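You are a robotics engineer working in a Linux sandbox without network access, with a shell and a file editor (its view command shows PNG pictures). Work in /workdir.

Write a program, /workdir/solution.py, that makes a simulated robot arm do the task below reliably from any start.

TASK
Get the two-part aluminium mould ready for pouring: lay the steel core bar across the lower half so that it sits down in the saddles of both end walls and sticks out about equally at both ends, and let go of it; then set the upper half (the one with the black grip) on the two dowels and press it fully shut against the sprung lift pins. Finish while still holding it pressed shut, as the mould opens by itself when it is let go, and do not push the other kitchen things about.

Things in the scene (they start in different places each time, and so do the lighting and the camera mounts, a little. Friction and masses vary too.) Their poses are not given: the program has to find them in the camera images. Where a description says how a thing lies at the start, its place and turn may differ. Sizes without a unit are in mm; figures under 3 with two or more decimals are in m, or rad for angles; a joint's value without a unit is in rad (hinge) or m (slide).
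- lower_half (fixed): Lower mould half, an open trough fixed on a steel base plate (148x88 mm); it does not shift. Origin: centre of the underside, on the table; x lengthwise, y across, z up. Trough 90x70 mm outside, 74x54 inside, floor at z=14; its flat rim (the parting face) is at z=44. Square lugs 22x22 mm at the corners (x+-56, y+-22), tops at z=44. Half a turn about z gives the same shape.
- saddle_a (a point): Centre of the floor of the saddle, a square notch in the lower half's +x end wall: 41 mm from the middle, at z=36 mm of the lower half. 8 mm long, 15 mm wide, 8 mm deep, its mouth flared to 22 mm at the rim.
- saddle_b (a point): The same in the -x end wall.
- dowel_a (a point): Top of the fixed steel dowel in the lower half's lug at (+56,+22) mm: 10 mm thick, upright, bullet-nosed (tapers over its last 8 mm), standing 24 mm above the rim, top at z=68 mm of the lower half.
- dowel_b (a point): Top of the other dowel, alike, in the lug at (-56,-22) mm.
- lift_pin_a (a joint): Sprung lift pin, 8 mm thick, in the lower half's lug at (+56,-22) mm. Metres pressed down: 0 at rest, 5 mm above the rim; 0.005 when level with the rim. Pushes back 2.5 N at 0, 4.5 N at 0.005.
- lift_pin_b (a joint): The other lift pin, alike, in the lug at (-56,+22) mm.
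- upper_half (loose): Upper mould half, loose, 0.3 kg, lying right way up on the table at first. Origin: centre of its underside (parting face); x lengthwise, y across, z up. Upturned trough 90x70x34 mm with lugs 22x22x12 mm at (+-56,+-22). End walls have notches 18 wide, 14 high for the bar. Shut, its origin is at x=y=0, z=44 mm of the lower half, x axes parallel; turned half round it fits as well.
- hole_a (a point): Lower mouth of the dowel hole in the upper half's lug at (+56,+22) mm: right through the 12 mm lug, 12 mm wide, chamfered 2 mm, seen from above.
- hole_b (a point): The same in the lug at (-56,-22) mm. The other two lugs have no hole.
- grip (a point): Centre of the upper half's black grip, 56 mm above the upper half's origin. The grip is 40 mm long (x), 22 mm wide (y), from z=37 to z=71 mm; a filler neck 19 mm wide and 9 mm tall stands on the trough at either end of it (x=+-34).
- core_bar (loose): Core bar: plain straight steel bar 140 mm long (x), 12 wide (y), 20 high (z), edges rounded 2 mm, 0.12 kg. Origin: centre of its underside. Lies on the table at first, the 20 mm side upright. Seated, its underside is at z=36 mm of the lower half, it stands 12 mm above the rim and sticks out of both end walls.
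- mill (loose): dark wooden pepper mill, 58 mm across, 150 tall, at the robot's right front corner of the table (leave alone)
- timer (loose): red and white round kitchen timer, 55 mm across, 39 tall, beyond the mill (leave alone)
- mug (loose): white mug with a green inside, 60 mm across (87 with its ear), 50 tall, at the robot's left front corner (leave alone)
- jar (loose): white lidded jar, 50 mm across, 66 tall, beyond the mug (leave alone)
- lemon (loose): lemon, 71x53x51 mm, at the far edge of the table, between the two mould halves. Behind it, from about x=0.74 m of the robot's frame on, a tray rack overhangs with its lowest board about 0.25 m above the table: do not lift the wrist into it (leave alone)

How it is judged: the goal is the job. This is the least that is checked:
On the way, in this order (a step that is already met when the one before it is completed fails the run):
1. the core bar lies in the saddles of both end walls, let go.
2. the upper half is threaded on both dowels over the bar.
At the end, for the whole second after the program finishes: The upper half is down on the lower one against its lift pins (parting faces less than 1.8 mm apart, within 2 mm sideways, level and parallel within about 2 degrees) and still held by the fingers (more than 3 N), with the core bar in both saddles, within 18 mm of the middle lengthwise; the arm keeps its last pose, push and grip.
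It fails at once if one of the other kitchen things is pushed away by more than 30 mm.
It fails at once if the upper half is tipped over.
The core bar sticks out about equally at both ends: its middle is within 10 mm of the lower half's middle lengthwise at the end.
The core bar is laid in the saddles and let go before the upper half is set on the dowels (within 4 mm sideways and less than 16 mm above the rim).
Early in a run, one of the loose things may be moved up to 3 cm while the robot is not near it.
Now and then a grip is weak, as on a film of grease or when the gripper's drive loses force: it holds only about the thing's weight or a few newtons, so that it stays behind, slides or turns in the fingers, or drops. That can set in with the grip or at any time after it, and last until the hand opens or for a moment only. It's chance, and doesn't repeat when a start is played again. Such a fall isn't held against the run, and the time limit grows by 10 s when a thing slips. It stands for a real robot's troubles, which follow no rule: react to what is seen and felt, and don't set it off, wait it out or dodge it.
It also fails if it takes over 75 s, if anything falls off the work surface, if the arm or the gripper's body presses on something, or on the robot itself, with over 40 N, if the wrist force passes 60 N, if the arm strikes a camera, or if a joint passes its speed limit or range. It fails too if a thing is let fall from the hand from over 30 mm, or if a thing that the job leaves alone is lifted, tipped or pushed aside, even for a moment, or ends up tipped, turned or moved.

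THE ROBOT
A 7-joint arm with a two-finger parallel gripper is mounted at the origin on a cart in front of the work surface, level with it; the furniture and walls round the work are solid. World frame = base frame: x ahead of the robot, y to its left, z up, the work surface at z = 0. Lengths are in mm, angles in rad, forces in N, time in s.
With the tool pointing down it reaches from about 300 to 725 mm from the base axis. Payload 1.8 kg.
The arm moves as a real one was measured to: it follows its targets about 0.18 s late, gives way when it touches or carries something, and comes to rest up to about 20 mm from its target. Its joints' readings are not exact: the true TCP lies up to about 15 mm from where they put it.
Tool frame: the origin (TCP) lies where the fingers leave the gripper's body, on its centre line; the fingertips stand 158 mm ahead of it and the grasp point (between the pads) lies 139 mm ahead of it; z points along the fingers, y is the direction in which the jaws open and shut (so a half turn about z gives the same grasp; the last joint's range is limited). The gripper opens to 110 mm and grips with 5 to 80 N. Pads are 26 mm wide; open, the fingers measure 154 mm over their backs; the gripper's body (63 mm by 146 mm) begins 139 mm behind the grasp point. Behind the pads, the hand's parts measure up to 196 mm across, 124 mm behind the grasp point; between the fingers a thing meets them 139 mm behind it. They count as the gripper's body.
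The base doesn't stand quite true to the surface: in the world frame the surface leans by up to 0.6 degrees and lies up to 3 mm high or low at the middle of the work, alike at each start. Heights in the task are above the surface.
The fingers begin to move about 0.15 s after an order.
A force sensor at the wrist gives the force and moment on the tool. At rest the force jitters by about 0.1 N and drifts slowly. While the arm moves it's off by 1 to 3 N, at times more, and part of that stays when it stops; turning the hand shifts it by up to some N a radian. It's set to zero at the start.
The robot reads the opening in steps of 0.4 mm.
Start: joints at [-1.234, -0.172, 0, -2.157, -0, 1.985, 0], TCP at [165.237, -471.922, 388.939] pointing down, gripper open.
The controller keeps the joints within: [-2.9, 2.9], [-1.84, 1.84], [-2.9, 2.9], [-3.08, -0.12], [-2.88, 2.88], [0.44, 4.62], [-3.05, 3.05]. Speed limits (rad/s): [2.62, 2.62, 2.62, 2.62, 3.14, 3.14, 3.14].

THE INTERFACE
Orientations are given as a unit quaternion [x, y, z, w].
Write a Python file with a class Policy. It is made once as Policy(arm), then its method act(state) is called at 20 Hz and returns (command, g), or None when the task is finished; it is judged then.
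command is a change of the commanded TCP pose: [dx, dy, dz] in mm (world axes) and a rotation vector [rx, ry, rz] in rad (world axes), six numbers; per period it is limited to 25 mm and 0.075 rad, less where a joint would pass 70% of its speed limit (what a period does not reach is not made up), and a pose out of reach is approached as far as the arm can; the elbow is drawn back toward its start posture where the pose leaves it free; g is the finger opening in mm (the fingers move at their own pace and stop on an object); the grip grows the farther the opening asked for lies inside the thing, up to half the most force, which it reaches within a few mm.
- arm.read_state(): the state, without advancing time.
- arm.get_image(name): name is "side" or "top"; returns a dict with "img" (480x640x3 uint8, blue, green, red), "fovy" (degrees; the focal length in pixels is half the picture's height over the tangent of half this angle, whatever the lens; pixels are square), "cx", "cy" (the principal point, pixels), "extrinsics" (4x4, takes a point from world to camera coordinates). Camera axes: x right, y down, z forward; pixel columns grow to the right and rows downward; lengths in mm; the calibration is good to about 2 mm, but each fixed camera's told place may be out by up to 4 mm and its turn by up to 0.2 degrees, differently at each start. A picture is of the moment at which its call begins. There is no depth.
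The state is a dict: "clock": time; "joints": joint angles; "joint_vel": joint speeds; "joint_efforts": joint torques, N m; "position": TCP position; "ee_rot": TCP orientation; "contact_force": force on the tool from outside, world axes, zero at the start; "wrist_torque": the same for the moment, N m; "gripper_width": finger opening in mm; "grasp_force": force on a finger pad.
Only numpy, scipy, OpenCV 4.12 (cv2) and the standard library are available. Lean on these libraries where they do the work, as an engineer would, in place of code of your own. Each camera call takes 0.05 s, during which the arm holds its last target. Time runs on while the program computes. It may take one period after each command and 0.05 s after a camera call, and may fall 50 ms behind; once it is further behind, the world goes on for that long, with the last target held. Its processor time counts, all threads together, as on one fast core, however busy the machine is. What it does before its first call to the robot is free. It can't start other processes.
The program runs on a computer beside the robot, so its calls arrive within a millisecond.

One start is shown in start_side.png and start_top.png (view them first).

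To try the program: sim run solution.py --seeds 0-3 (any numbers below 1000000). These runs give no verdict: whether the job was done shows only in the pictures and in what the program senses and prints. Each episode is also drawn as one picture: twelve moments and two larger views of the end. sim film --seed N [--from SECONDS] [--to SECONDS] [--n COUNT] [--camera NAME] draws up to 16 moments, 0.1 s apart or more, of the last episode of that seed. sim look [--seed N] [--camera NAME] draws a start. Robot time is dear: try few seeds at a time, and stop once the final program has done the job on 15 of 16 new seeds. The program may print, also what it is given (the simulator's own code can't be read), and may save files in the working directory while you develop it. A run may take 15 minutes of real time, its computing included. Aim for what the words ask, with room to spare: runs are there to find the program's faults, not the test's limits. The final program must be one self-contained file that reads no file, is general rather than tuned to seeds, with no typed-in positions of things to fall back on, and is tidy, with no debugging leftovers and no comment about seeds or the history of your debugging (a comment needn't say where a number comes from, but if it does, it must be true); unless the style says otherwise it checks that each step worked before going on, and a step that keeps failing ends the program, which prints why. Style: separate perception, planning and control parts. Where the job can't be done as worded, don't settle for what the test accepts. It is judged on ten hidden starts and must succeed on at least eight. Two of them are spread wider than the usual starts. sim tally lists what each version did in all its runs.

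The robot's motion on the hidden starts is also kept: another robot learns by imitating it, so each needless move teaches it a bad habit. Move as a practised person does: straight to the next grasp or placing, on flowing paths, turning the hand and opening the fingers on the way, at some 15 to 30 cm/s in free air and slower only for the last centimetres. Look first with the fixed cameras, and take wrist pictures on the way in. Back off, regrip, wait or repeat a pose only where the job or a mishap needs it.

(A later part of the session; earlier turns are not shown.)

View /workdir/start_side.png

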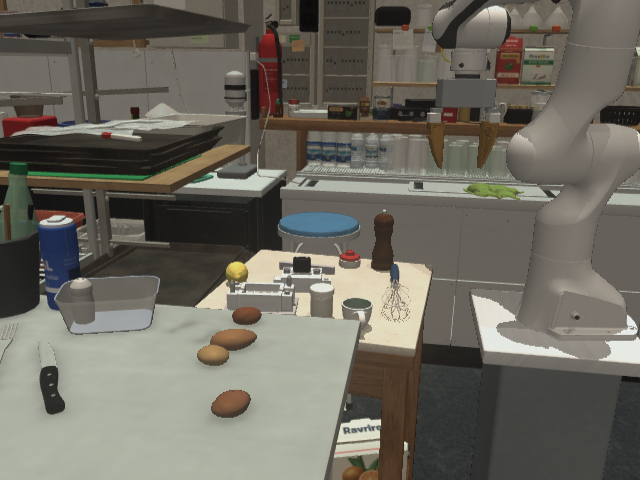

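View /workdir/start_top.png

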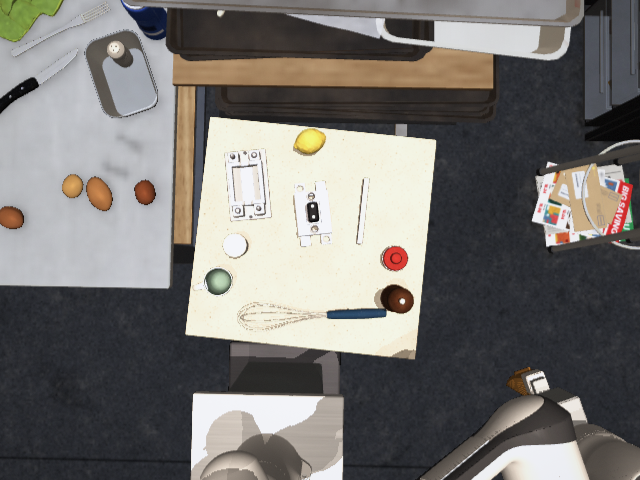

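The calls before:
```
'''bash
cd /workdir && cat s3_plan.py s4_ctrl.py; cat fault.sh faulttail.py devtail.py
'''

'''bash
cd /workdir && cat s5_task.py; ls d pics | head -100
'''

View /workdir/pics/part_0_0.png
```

```text
# ======================================================================================
# Planning
# ======================================================================================

TRAVEL_SPEED, CLIMB_SPEED, TURN_SPEED, CREEP_SPEED = 255.0, 180.0, 0.7, 40.0
RAMP = 0.45  # s to speed up or slow down
SIDE_MARGIN, TOP_MARGIN = 9.0, 10.0
UP = np.array([0, 0, 1.0, 0, 0])


@dataclass
class Stroke:
    """One smooth change of the hand's pose. Strokes overlap in time and add up to a path."""
    change: np.ndarray
    start: float
    duration: float
    ramp: float = RAMP

    @property
    def end(self):
        return self.start + self.duration

    def progress(self, time):
        ramp = min(self.ramp, self.duration / 2)

        def run_up(elapsed):
            u = np.maximum(elapsed, 0) / ramp
            return ramp * np.where(u < 1, u ** 3 - u ** 4 / 2, u - 0.5)

        elapsed = np.minimum(time - self.start, self.duration)
        return (run_up(elapsed) - run_up(elapsed - self.duration + ramp)) / (self.duration - ramp)


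def stroke_time(distance, speed):
    return max(abs(distance) / speed + RAMP, min(2 * RAMP, 0.4 + 0.06 * np.sqrt(abs(distance))))


def hand_points(opening):
    """Points on the outside of the fingers and the gripper's body, in the hand's frame."""
    heights = np.array([0, 10, 20, 32, 45, 55, 65, 90, 115, 145])
    backs = opening / 2 + np.interp(heights, [0, 43, 88, 115], [3, 23, 38, 43])
    section = [(x, back, z) for back, z in zip(backs, heights) for x in (13, 0)]
    section += [(13, opening / 2, 0), (32, 73, FINGER_LENGTH), (32, 25, FINGER_LENGTH)]
    return np.unique([(sx * x, sy * y, z) for x, y, z in section
                      for sx in (-1, 1) for sy in (-1, 1)], axis=0)


def loaded_hand_points(part, in_hand):
    half_x, half_y = np.max(part.boxes, 0)[:2]
    x, y = np.meshgrid(np.linspace(-half_x, half_x, 11), np.linspace(-half_y, half_y, 2 + int(half_y / 8)))
    underside = transform(in_hand_frame(in_hand), np.c_[x.ravel(), y.ravel(), np.zeros(x.size)])
    return np.vstack([hand_points(part.grip_width), underside])


@dataclass
class Grasp:
    hand: np.ndarray
    opening: float
    offset: float  # of the hand along the part


def plan_grasp(part, obstacles, previous=None):
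    """A grasp that is centred and wide open, unless a neighbour of the part is in the way."""
    tips = max(part.height + part.grip_height, RIM_HEIGHT + 2 if part.height else 0)
    neighbours = [prism for prism in obstacles if prism.distance(part.pose) > 0]
    choices = []
    for offset in part.grip_offsets:
        hand = np.r_[transform(part.frame, [offset, 0, 0])[:2], tips, part.pose[2], 0]
        for gap in (12, 9, 6, 4):
            grasp = Grasp(hand, part.grip_width + 2 * gap, offset)
            points = transform(hand_frame(hand), hand_points(grasp.opening))
            room = min(np.maximum(prism.distance(points), points[:, 2] - prism.height).min()
                       for prism in neighbours)
            merit = min(room, gap + 1, 7) + 0.1 * gap - 0.06 * abs(offset)
            choices.append((merit + 0.5 * (previous is not None and offset == previous.offset), grasp))
    return max(choices, key=lambda choice: choice[0])[1]


def plan_placing(pose, height, in_hand):
    """The hand pose that puts a held part level at a pose and height."""
    hand = part_frame(pose, height) @ np.linalg.inv(in_hand_frame(in_hand))
    return np.r_[hand[:3, 3], pose[2], -in_hand[2]]


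def plan_standing_aside(hand, place):
    """A hand pose swung about the base so that the top camera sees a place.

    The wrist hides much more on the arm's left than on its right.
    """
    bearing = np.arctan2(place[1], place[0])
    hand_is_right = np.arctan2(hand[1], hand[0]) < bearing - 0.15
    bearing += 0.45 if bearing < -0.15 and not hand_is_right else -0.7
    return np.r_[500 * np.cos(bearing), 500 * np.sin(bearing), max(hand[2], 110), hand[3], 0]


def plan_transfer(start, goal, points, obstacles, creep):
    """Strokes that lift, cross and lower in one flowing move, the last `creep` mm slowly.

    `points` are those of the hand and its load. The three strokes overlap as far as they can
    without bringing any of them near an obstacle.
    """
    across = (goal - start) * (1 - UP)
    span = np.linalg.norm(across[:2]) + 60 * np.abs(across[3:]).max()
    if span <= 4:
        return [Stroke(goal - start, 0.0, stroke_time(goal[2] - start[2], 1.5 * CREEP_SPEED))]
    shares = np.linspace(0, 1, 41)
    swept = np.array([transform(hand_frame((start + share * across) * (1 - UP)), points)
                      for share in shares])
    floor = np.max([np.where(prism.distance(swept) < SIDE_MARGIN,
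                             prism.height + TOP_MARGIN - swept[..., 2], 0).max(1)
                    for prism in obstacles], 0)
    floor = np.max([floor, np.r_[floor[1:], 0], np.r_[0, floor[:-1]]], 0)
    entry = goal[2] + creep
    cruise = max(start[2], entry, floor.max())
    cross_time = max(stroke_time(np.linalg.norm(across[:2]), TRAVEL_SPEED),
                     np.abs(across[3:]).max() / TURN_SPEED + RAMP)
    lift = Stroke((cruise - start[2]) * UP, 0.0, stroke_time(cruise - start[2], CLIMB_SPEED))
    lower_time = stroke_time(cruise - entry, CLIMB_SPEED)

    def is_clear(cross, strokes):
        times = np.arange(cross.start, cross.end, 0.025)
        share = cross.progress(times)
        heights = start[2] + sum(stroke.change[2] * stroke.progress(times) for stroke in strokes)
        under_way = (share * span > 2) & ((1 - share) * span > 2)
        return (heights >= np.interp(share, shares, floor) - 1)[under_way].all()

    for delay in np.arange(0.2 if cruise > start[2] else 0, lift.end + PERIOD, PERIOD):
        cross = Stroke(across, delay, cross_time)
        if is_clear(cross, [lift]):
            break
    for lead in np.arange(cross_time, -PERIOD, -PERIOD):
        lower = Stroke((entry - cruise) * UP, cross.end - lead, max(lower_time, lead + 0.15))
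        ramp = min(RAMP, lower.duration / 2)
        last = Stroke(-creep * UP, lower.end - ramp, max(creep / CREEP_SPEED, ramp) + ramp, ramp)
        if is_clear(cross, [lift, lower, last]):
            break
    return [lift, cross, lower, last]


# ======================================================================================
# Control
# ======================================================================================

class Servo:
    """Makes the fingertips follow a sum of strokes, despite the arm's lag, sag and friction."""

    LEAD = 0.126  # s by which the command runs ahead of the path
    P_GAIN = np.repeat([0.6, 0.45], 3)
    D_GAIN = np.repeat([0.098, 0.075], 3)
    I_GAIN = np.repeat([4.1, 1.6], 3)
    INTEGRAL_LIMIT = np.repeat([0.015, 0.04], 3)
    PRESLIDE = 1.4e-3  # joint travel over which friction changes sides
    FRICTION_SHARE = 0.9
    TO_SI = np.repeat([1e-3, 1.0], 3)

    def __init__(self, state):
        self.commanded = tip_frame(link_frames(START_JOINTS))
        self.strokes = []
        self.integral, self.friction = np.zeros(6), np.zeros(7)
        self.push = 0.0  # downward force to be exerted; negative while carrying a weight
        self.yielding = False  # in contact, errors are not integrated
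        self.last_command = state["clock"] - PERIOD
        self.free_forces = deque([np.zeros(3)], maxlen=9)
        self.sense(state)
        self.origin = self.pose.copy()

    def sense(self, state):
        self.state, self.now = state, state["clock"]
        self.model = ArmModel(np.asarray(state["joints"]))
        hand = self.model.hand
        self.pose = np.r_[hand[:3, 3], np.arctan2(hand[1, 0], hand[0, 0]), -np.arcsin(hand[2, 0])]

    def path(self, time):
        return self.origin + sum(stroke.change * stroke.progress(time) for stroke in self.strokes)

    @property
    def goal(self):
        return self.path(np.inf)

    @property
    def time_left(self):
        return max([stroke.end for stroke in self.strokes], default=0.0) - self.now

    @property
    def lag(self):
        """How far the fingertips are from the path."""
        return (self.pose - self.path(self.now))[:3]

    @property
    def force(self):
        """Force on the hand beyond what the drifting sensor read when last moving freely."""
        return self.state["contact_force"] - np.median(self.free_forces, axis=0)

    def add(self, *strokes):
        """Adds strokes whose start times count from now."""
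        for stroke in self.strokes:
            if stroke.end < self.now - PERIOD:
                self.origin = self.origin + stroke.change
        self.strokes = [stroke for stroke in self.strokes if stroke.end >= self.now - PERIOD]
        self.strokes += [Stroke(stroke.change, stroke.start + self.now + self.LEAD,
                                stroke.duration, stroke.ramp) for stroke in strokes]

    def hold(self, pose):
        self.origin, self.strokes = np.array(pose), []

    def brake(self, ramp=RAMP):
        """Replaces the rest of the path by a smooth stop."""
        soon = self.now + self.LEAD
        if self.time_left < self.LEAD + ramp:
            return
        pose, velocity = self.path(soon), self._rates(soon)[0]
        stop = Stroke(velocity * 2 * ramp, soon - 2 * ramp, 3 * ramp, ramp)
        self.origin, self.strokes = pose - stop.change * stop.progress(soon), [stop]

    def _rates(self, time):
        before, at, after = (self.path(time + step) for step in (-PERIOD, 0, PERIOD))
        return (after - before) / (2 * PERIOD), (after + before - 2 * at) / PERIOD ** 2

    def _twist(self, rate):
        yaw = self.pose[3]
        return np.r_[rate[:3], -np.sin(yaw) * rate[4], np.cos(yaw) * rate[4], rate[3]] * self.TO_SI

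    def command(self, held_for=PERIOD):
        """The next command, which will stay in force for `held_for` seconds."""
        soon = self.now + self.LEAD + (held_for - PERIOD) / 2
        model, hand = self.model, self.model.hand
        elapsed, self.last_command = min(self.now - self.last_command, 2 * PERIOD), self.now
        if self.push <= 0 and self.lag[2] < 1 and not (self.yielding and self.force[2] > 2):
            self.free_forces.append(np.array(self.state["contact_force"]))
        jacobian = model.jacobian(hand[:3, 3])
        inverse = np.linalg.pinv(jacobian)
        wanted = hand_frame(self.path(self.now))
        error = np.r_[wanted[:3, 3] - hand[:3, 3],
                      turn_between(hand[:3, :3], wanted[:3, :3])] * self.TO_SI
        speed_error = self._twist(self._rates(self.now)[0]) - jacobian @ self.state["joint_vel"]
        speed, acceleration = (inverse @ self._twist(rate) for rate in self._rates(soon))
        if not self.yielding:
            self.integral = np.clip(self.integral + self.I_GAIN * error * elapsed,
                                    -self.INTEGRAL_LIMIT, self.INTEGRAL_LIMIT)
        self.friction = np.clip(self.friction + speed * elapsed / self.PRESLIDE, -1, 1)
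        stiffness, damping = model.impedance()
        torque = (model.inertia() @ acceleration + damping @ speed + SAG_TORQUE
                  + self.FRICTION_SHARE * JOINT_FRICTION * self.friction - jacobian[2] * self.push)
        offset = (jacobian @ np.linalg.solve(stiffness, torque) + self.P_GAIN * error
                  + self.D_GAIN * speed_error + self.integral) / self.TO_SI
        ahead = hand_frame(self.path(soon))
        target = rigid(turn(offset[3:]) @ ahead[:3, :3], ahead[:3, 3] + offset[:3])
        return self._step_to(model.hand_as_read @ np.linalg.inv(hand) @ target)

    def _step_to(self, target):
        """The change of the commanded TCP pose, kept within what one period can take."""
        to_tcp = rigid(np.eye(3), [0, 0, FINGER_LENGTH])
        current, target = self.commanded @ to_tcp, target @ to_tcp
        shift, twist = target[:3, 3] - current[:3, 3], turn_between(current[:3, :3], target[:3, :3])
        scale = 1 / max(1, np.linalg.norm(shift) / 24.5, np.linalg.norm(twist) / 0.07)
        shift, twist = scale * shift, scale * twist
        self.commanded = (rigid(turn(twist) @ current[:3, :3], current[:3, 3] + shift)
                          @ np.linalg.inv(to_tcp))
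        return np.r_[shift, twist]


# name seed fault
(cat dev.py; echo "FAULT=$3"; cat faulttail.py) > f_$1.py; echo "### $1 $3"; sim run f_$1.py --seeds $2 | grep -v "^1 run"

_Q=Policy
class Policy(_Q):
    t0=None; done=False
    def act(s, st):
        r=_Q.act(s,st)
        if r is None or s.scene is None: return r
        sv,sc=s.servo,s.scene; k,part,arg=FAULT; p=getattr(sc,part)
        if k=='loose' and sv.push==-p.weight or (k=='loose' and s.t0):
            z,dist,g,T=arg
            if s.t0 is None and s.held_height()>z and np.linalg.norm(sv.pose[:2]-sc.lower[:2])<dist: s.t0=sv.now; print('inject',sv.now,sv.pose)
            if s.t0 and sv.now<s.t0+T-.01: r=(r[0],g)
            elif s.t0 and st['gripper_width']>p.grip_width-5 and sv.now<s.t0+T+.2 : pass
        if k=='belief' and not s.done:
            if part=='lower':
                if sv.push==-sc.bar.weight and arg[0]=='bar' or arg[0]=='upper' and s.opening==0 and sc.bar.height:
                    pass
        return r
    def carry(s,part,pose,height,returning=False):
        k,name,arg=FAULT
        if k=='aim' and part is getattr(s.scene,name) and not s.done:
            pose=pose+arg; s.done=True; print('inject aim')
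        return _Q.carry(s,part,pose,height,returning)
    def reach_for(s,part):
        k,name,arg=FAULT
        if k=='blind' and part is getattr(s.scene,name) and not s.done:
            s.done=True; part.pose=part.pose+arg; f=s.scene.follow; s.scene.follow=lambda p:True; print('inject blind')
            try: yield from _Q.reach_for(s,part)
            finally: s.scene.follow=f
        else: yield from _Q.reach_for(s,part)


import os, pickle, time
np.set_printoptions(precision=2, suppress=True, linewidth=200)
class _Arm:
    def __init__(s, arm): s.arm=arm; s.pics=[]
    def read_state(s): return s.arm.read_state()
    def get_image(s, n):
        st=s.arm.read_state(); d=s.arm.get_image(n); s.pics.append(dict(d,st=st,name=n)); return d
_P=Policy
class Policy(_P):
    def __init__(s, arm):
        s._a=_Arm(arm); s._log=[]; _P.__init__(s,s._a)
    def act(s, st):
        t=time.process_time(); r=None
        try: r=_P.act(s,st)
        except Exception:
            import traceback; print(traceback.format_exc())
        sv=s.servo
        s._log.append(dict(st=sv.state,pose=sv.pose,ref=sv.path(sv.now),g=s.opening,push=sv.push,I=sv.integral.copy(),cpu=time.process_time()-t,hand=sv.model.hand,y=sv.yielding))
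        if r is None:
            k=1+max(int(f[1:-4]) for f in os.listdir('d') if f.startswith('r')); print('log r%d'%k)
            sc=getattr(s,'scene',None)
            pickle.dump((s._log,s._a.pics[:60],sc and dict(lower=sc.lower,upper=sc.upper.pose,bar=sc.bar.pose,err=sc.calibration.error)),open('d/r%d.pkl'%k,'wb'))
        return r
```

```text
# ======================================================================================
# The task
# ======================================================================================

FIRM_GRIP = 20.0  # pad force below which a grip counts as weak; a sound one gives 40
PRESS_FORCE, THREADING_FORCE = 15.0, 5.0
LOOK_INTERVAL = 0.25
MOST_MISHAPS, LAST_RETRY_TIME = 6, 62.0


class Policy:
    """Runs the task's steps, which are generators that yield once per control period."""

    def __init__(self, arm):
        self.arm = arm
        self.servo = self.scene = self.side = None
        self.opening = 110.0
        self.picture_follows = False
        self.in_hand = np.zeros(3)
        self.bar_seen_laid = self.bar_felt_laid = False
        self.steps = self.do_task()

    def act(self, state):
        if self.servo is None:
            self.servo = Servo(state)
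        self.servo.sense(state)
        try:
            next(self.steps)
        except StopIteration:
            return None
        except TaskFailed as reason:
            print(f"Giving up at {self.servo.now:.1f} s: {reason}.")
            return None
        self.servo.sense(self.arm.read_state())
        return self.servo.command(PERIOD * (1 + self.picture_follows)), self.opening

    def do_task(self):
        self.side = SideView(self.arm.get_image("side"))
        self.scene = Scene(self.arm.get_image("top"))
        home = self.servo.goal
        yield
        for mishaps in range(1, MOST_MISHAPS + 1):
            try:
                if not self.scene.bar_is_laid():
                    yield from self.lay_bar()
                yield from self.close_mould()
                return
            except Mishap as mishap:
                print(f"{self.servo.now:.1f} s: {mishap}.")
                self.servo.brake(0.2)
                self.servo.push, self.servo.yielding = 0.0, False
                if mishaps == MOST_MISHAPS or self.servo.now > LAST_RETRY_TIME:
                    yield from self.wait(0.5)
                    raise TaskFailed(f"too many mishaps, the last being that {mishap}")
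                if mishap.lost:
                    yield from self.search(mishap.lost, home)

    # ---- the two halves of the job ----

    def lay_bar(self):
        scene, bar = self.scene, self.scene.bar
        yield from self.reach_for(bar)
        yield from self.grip(bar)
        gripped_as = self.in_hand
        yield from self.carry(bar, scene.lower, SADDLE_HEIGHT)
        gap = self.held_height() - SADDLE_HEIGHT
        self.bar_felt_laid = abs(gap) < 3 and self.grip_is_firm() and self.in_hand is gripped_as
        self.bar_seen_laid = False
        yield from self.release(bar, scene.lower, SADDLE_HEIGHT)
        print(f"{self.servo.now:.1f} s: core bar let go {gap:+.1f} mm from the saddles' floor.")

    def close_mould(self):
        scene, upper = self.scene, self.scene.upper
        yield from self.reach_for(upper)
        if not (self.bar_seen_laid or upper.height):
            yield from self.watch_table(None)
        if not (self.bar_seen_laid or self.bar_felt_laid):
            raise Mishap("the core bar may not be seated", lost=scene.bar)
        yield from self.grip(upper)
        for attempt, nudge in enumerate([(0, 0), (0, 5), (0, -5), (5, 0), (-5, 0)]):
            if attempt or upper.height != PIN_HEIGHT:
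                place = transform(part_frame(scene.lower), [*nudge, 0])
                yield from self.carry(upper, np.r_[place[:2], scene.lower[2]], PIN_HEIGHT)
            if (yield from self.press()):
                return
            if self.is_threaded():
                break
            print(f"{self.servo.now:.1f} s: the upper half is caught on a dowel.")
        yield from self.put_back(upper)
        self.bar_seen_laid = self.bar_felt_laid = False
        raise Mishap("the mould would not shut", lost=upper)

    # ---- steps ----

    def reach_for(self, part):
        """Brings the open fingers down around a part, watching on the way whether it stays put."""
        servo, scene = self.servo, self.scene
        grasp = plan_grasp(part, scene.obstacles(without=part))
        self.move(grasp.hand, hand_points(grasp.opening), scene.obstacles(), creep=16)
        next_look = servo.now + LOOK_INTERVAL
        while servo.time_left > 0.25:
            distance = np.linalg.norm((servo.pose - grasp.hand)[:2])
            if servo.pose[2] > DOWEL_HEIGHT or distance < 5:
                self.opening = grasp.opening
            if self.is_blocked():
                raise Mishap(f"the fingers met something on the way to the {part.name}", lost=part)
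            if servo.now >= next_look and servo.time_left > 0.9:
                yield from self.watch_table(part)
                grasp = plan_grasp(part, scene.obstacles(without=part), grasp)
                change = grasp.hand - servo.goal
                if np.abs(change * [1, 1, 1, 60, 60]).max() > 8:
                    self.move(grasp.hand, hand_points(grasp.opening), scene.obstacles(), creep=16)
                else:
                    servo.add(Stroke(change, 0.0, 0.5))
                next_look = servo.now + LOOK_INTERVAL
            yield

    def watch_table(self, wanted):
        """One look at the parts on the table, and at the laid bar once it comes into view."""
        scene = self.scene
        scene.look(*(yield from self.picture("top")))
        hidden = [part for part in (scene.bar, scene.upper) if not (part.height or scene.follow(part))]
        if scene.bar_is_laid() and not (self.bar_seen_laid or scene.upper.height) and scene.sees_lower():
            self.check_bar()
        if wanted in hidden:
            yield
            self.side.look(*(yield from self.picture("side")))
            if self.side.has_moved(wanted):
                raise Mishap(f"the {wanted.name} has moved while hidden from above", lost=wanted)

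    def check_bar(self):
        scene = self.scene
        if not scene.find_on_mould(scene.bar):
            raise Mishap("the core bar is not on the lower half", lost=scene.bar)
        if not scene.bar_is_laid():
            raise Mishap("the core bar is off the middle or out of a saddle")
        self.bar_seen_laid = True
        print(f"{self.servo.now:.1f} s: core bar seen in the saddles, "
              f"{scene.offset_from_lower(scene.bar.pose)[0]:+.1f} mm off the middle.")

    def grip(self, part):
        servo = self.servo
        for _ in range(3):
            self.opening = 0.0
            yield from self.wait(0.7, until=self.grip_is_firm)
            yield
            width = servo.state["gripper_width"]
            if not part.grip_width - 4 < width < part.grip_width + 3:
                yield from self.open_to(max(width, part.grip_width) + 12)
                raise Mishap(f"the fingers shut to {width:.0f} mm at the {part.name}", lost=part)
            if self.grip_is_firm():
                place = transform(np.linalg.inv(servo.model.hand), part.frame[:3, 3])
                self.in_hand = np.array([place[0], place[2], 0.0])
                return
            print(f"{servo.now:.1f} s: weak grip on the {part.name}, gripping again.")
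            yield from self.open_to(part.grip_width + 10)
        raise Mishap(f"the grip on the {part.name} stays weak")

    def carry(self, part, pose, height, returning=False):
        """Takes the held part to a place and lowers it until it touches, allowing for slips."""
        servo, scene = self.servo, self.scene
        pick_up = servo.pose.copy()

        def set_off():
            self.move(plan_placing(pose, height - 3, self.in_hand), loaded_hand_points(part, self.in_hand),
                      scene.obstacles(without=part), creep=22 if part is scene.upper else 15)

        set_off()
        servo.push, servo.yielding = -part.weight, False
        next_look, suspicion = servo.now, None
        while servo.time_left > -0.15:
            self.check_held(part)
            arrived = np.linalg.norm((servo.pose - servo.goal)[:2]) < 5
            clearance = self.held_height() - height
            servo.yielding = arrived and clearance < 14
            if arrived and clearance < 25 and servo.lag[2] > 1 and servo.force[2] > 2.5:
                break
            if returning:
                if self.is_blocked():
                    break
            elif not self.grip_is_firm() and np.linalg.norm((servo.pose - pick_up)[:2]) < 20 and not arrived:
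                yield from self.put_back(part)
                raise Mishap(f"the grip on the {part.name} went weak")
            elif self.is_blocked():
                if arrived:
                    break
                yield from self.put_back(part)
                raise Mishap(f"the {part.name} met something on its way", lost=part)
            elif servo.now >= next_look and self.held_height() > max(35, height + 14 if arrived else 0):
                self.side.look(*(yield from self.picture("side")))
                slip = self.side.slip(part, self.in_hand)
                if slip is not None and suspicion is not None \
                        and np.abs((slip - suspicion) * [1, 1, 50]).max() < 5:
                    self.in_hand, slip = slip, None
                    print(f"{servo.now:.1f} s: the {part.name} has slipped to {self.in_hand.round(2)}.")
                    set_off()
                suspicion = slip
                next_look = servo.now + (LOOK_INTERVAL if slip is None else 0)
            yield
        servo.hold(np.r_[servo.pose[:4], servo.goal[4]])

    def put_back(self, part):
        self.servo.brake(0.2)
        yield from self.carry(part, part.pose, part.height, returning=True)
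        yield from self.release(part, part.pose, part.height)

    def release(self, part, pose, height):
        self.servo.push = 0.0
        yield from self.open_to(part.grip_width + 16)
        self.servo.yielding = False
        part.pose, part.height = pose.copy(), height

    def press(self):
        """Presses the upper half down from where it touched; says whether the mould is shut."""
        servo, upper = self.servo, self.scene.upper
        servo.yielding = True
        target, start = servo.goal, servo.now
        lowest = RIM_HEIGHT + upper.boxes[-1][2] - 2  # the fingertips would be on the trough
        heights = deque(maxlen=6)
        touched_at = None
        while servo.now < start + (3.0 if self.is_threaded() else 1.2):
            self.check_held(upper)
            if self.is_threaded():
                if not self.grip_is_firm():
                    yield from self.release(upper, self.scene.lower, PIN_HEIGHT)
                    raise Mishap("the grip went weak on the dowels")
                if touched_at is None and servo.force[2] > 2.5:
                    touched_at = servo.pose[2]
            servo.push = min(servo.push + 1.5, PRESS_FORCE if self.is_threaded() else THREADING_FORCE)
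            target[2] = max(min(target[2], servo.pose[2]), target[2] - 1.5, lowest)
            servo.hold(target)
            heights.append(servo.pose[2])
            if servo.push == PRESS_FORCE and np.ptp(heights) < 0.25 and servo.force[2] > 13:
                gap, travel = self.held_height() - RIM_HEIGHT, touched_at - servo.pose[2]
                print(f"{servo.now:.1f} s: pressing with {servo.force[2]:.0f} N, {travel:.1f} mm below "
                      f"the first touch and {gap:+.1f} mm from the shut height.")
                return gap < 1.5 or travel > 3.5
            yield
        return False

    def search(self, part, home):
        """Moves the arm out of the top camera's way until a lost part is seen lying still."""
        servo, scene = self.servo, self.scene
        somewhere_there = Prism.box(part.pose, 90, 50, part.height + part.boxes[-1][3])
        obstacles = scene.obstacles(without=part) + [somewhere_there]
        self.opening = max(self.opening, part.grip_width + 16)
        last_seen = None
        for goal in (plan_standing_aside(servo.pose, part.pose), home):
            self.move(goal, hand_points(self.opening), obstacles, creep=0)
            while servo.time_left > -0.8 * (goal is home or last_seen is not None):
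                yield from self.wait(0.15)
                scene.look(*(yield from self.picture("top")))
                clear = goal is home and servo.time_left < 0
                found = (scene.find_on_table(part, 0.6 if clear else 0.8)
                         or ((clear or scene.sees_lower()) and scene.find_on_mould(part)))
                if found and last_seen is not None and np.abs(part.pose - last_seen).max() < 3:
                    self.bar_seen_laid = scene.bar_is_laid() if part is scene.bar else False
                    return
                last_seen = part.pose if found else None
                yield
        if part is scene.bar and scene.bar_has_toppled():
            raise TaskFailed("the core bar lies on its side, in which it does not fit the saddles")
        raise TaskFailed(f"the {part.name} does not lie where it can be picked up")

    # ---- small pieces ----

    def move(self, goal, points, obstacles, creep):
        """Blends whatever the hand is doing into a move to a goal."""
        self.servo.brake()
        self.servo.add(*plan_transfer(self.servo.goal, goal, points, obstacles, creep))

    def picture(self, camera):
        """Takes a picture after a command that allows for the pause it causes."""
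        self.picture_follows = True
        yield
        self.picture_follows = False
        state = self.arm.read_state()
        return self.arm.get_image(camera), state

    def wait(self, duration, until=lambda: False):
        end = self.servo.now + duration
        while self.servo.now < end - PERIOD / 2 and not until():
            yield

    def open_to(self, opening):
        self.opening = opening
        yield from self.wait(0.8, until=lambda: self.servo.state["gripper_width"] > opening - 8)

    def check_held(self, part):
        if self.servo.state["gripper_width"] < part.grip_width - 5:
            part.pose, part.height = self.servo.pose[[0, 1, 3]], np.clip(self.held_height(), 1, 60)
            raise Mishap(f"the {part.name} slipped out of the fingers", lost=part)

    def grip_is_firm(self):
        return self.servo.state["grasp_force"] > FIRM_GRIP

    def is_blocked(self):
        lag, force = self.servo.lag, self.servo.force
        return (lag[2] > 3 and force[2] > 5) or np.linalg.norm(force) > 14

    def is_threaded(self):
        return self.held_height() < PIN_HEIGHT + 7

    def held_height(self):
        """Height of the held part's underside."""
        return transform(self.servo.model.hand, in_hand_frame(self.in_hand)[:3, 3])[2]
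d:
P.npy
S.png
S7.png
T.png
ba.pkl
c0.txt
c1.txt
cal0.001.npy
cal1.npy
m0.pkl
m1.pkl
m2.pkl
p0.pkl
p1.pkl
p10.pkl
p11.pkl
p12.pkl
p13.pkl
p14.pkl
p15.pkl
p16.pkl
p17.pkl
p2.pkl
p3.pkl
p4.pkl
p5.pkl
p6.pkl
p7.pkl
p8.pkl
p9.pkl
r0.pkl
r1.pkl
r10.pkl
r11.pkl
r12.pkl
r13.pkl
r14.pkl
r15.pkl
r16.pkl
r17.pkl
r2.pkl
r3.pkl
r4.pkl
r5.pkl
r6.pkl
r7.pkl
r8.pkl
r9.pkl
s0.png
s1.png
t0.png
t1.png

pics:
film_19_0.png
film_20_3.png
film_21_7.png
film_22_0.png
film_32_1.png
film_32_10.png
film_32_2.png
film_32_3.png
film_32_4.png
film_32_5.png
film_32_6.png
film_32_7.png
film_32_8.png
film_32_9.png
film_35_7.png
film_35_8.png
film_35_9.png
film_36_14.png
film_37_0.png
film_38_0.png
film_39_0.png
film_40_0.png
look_1.png
part_0_0.png
```

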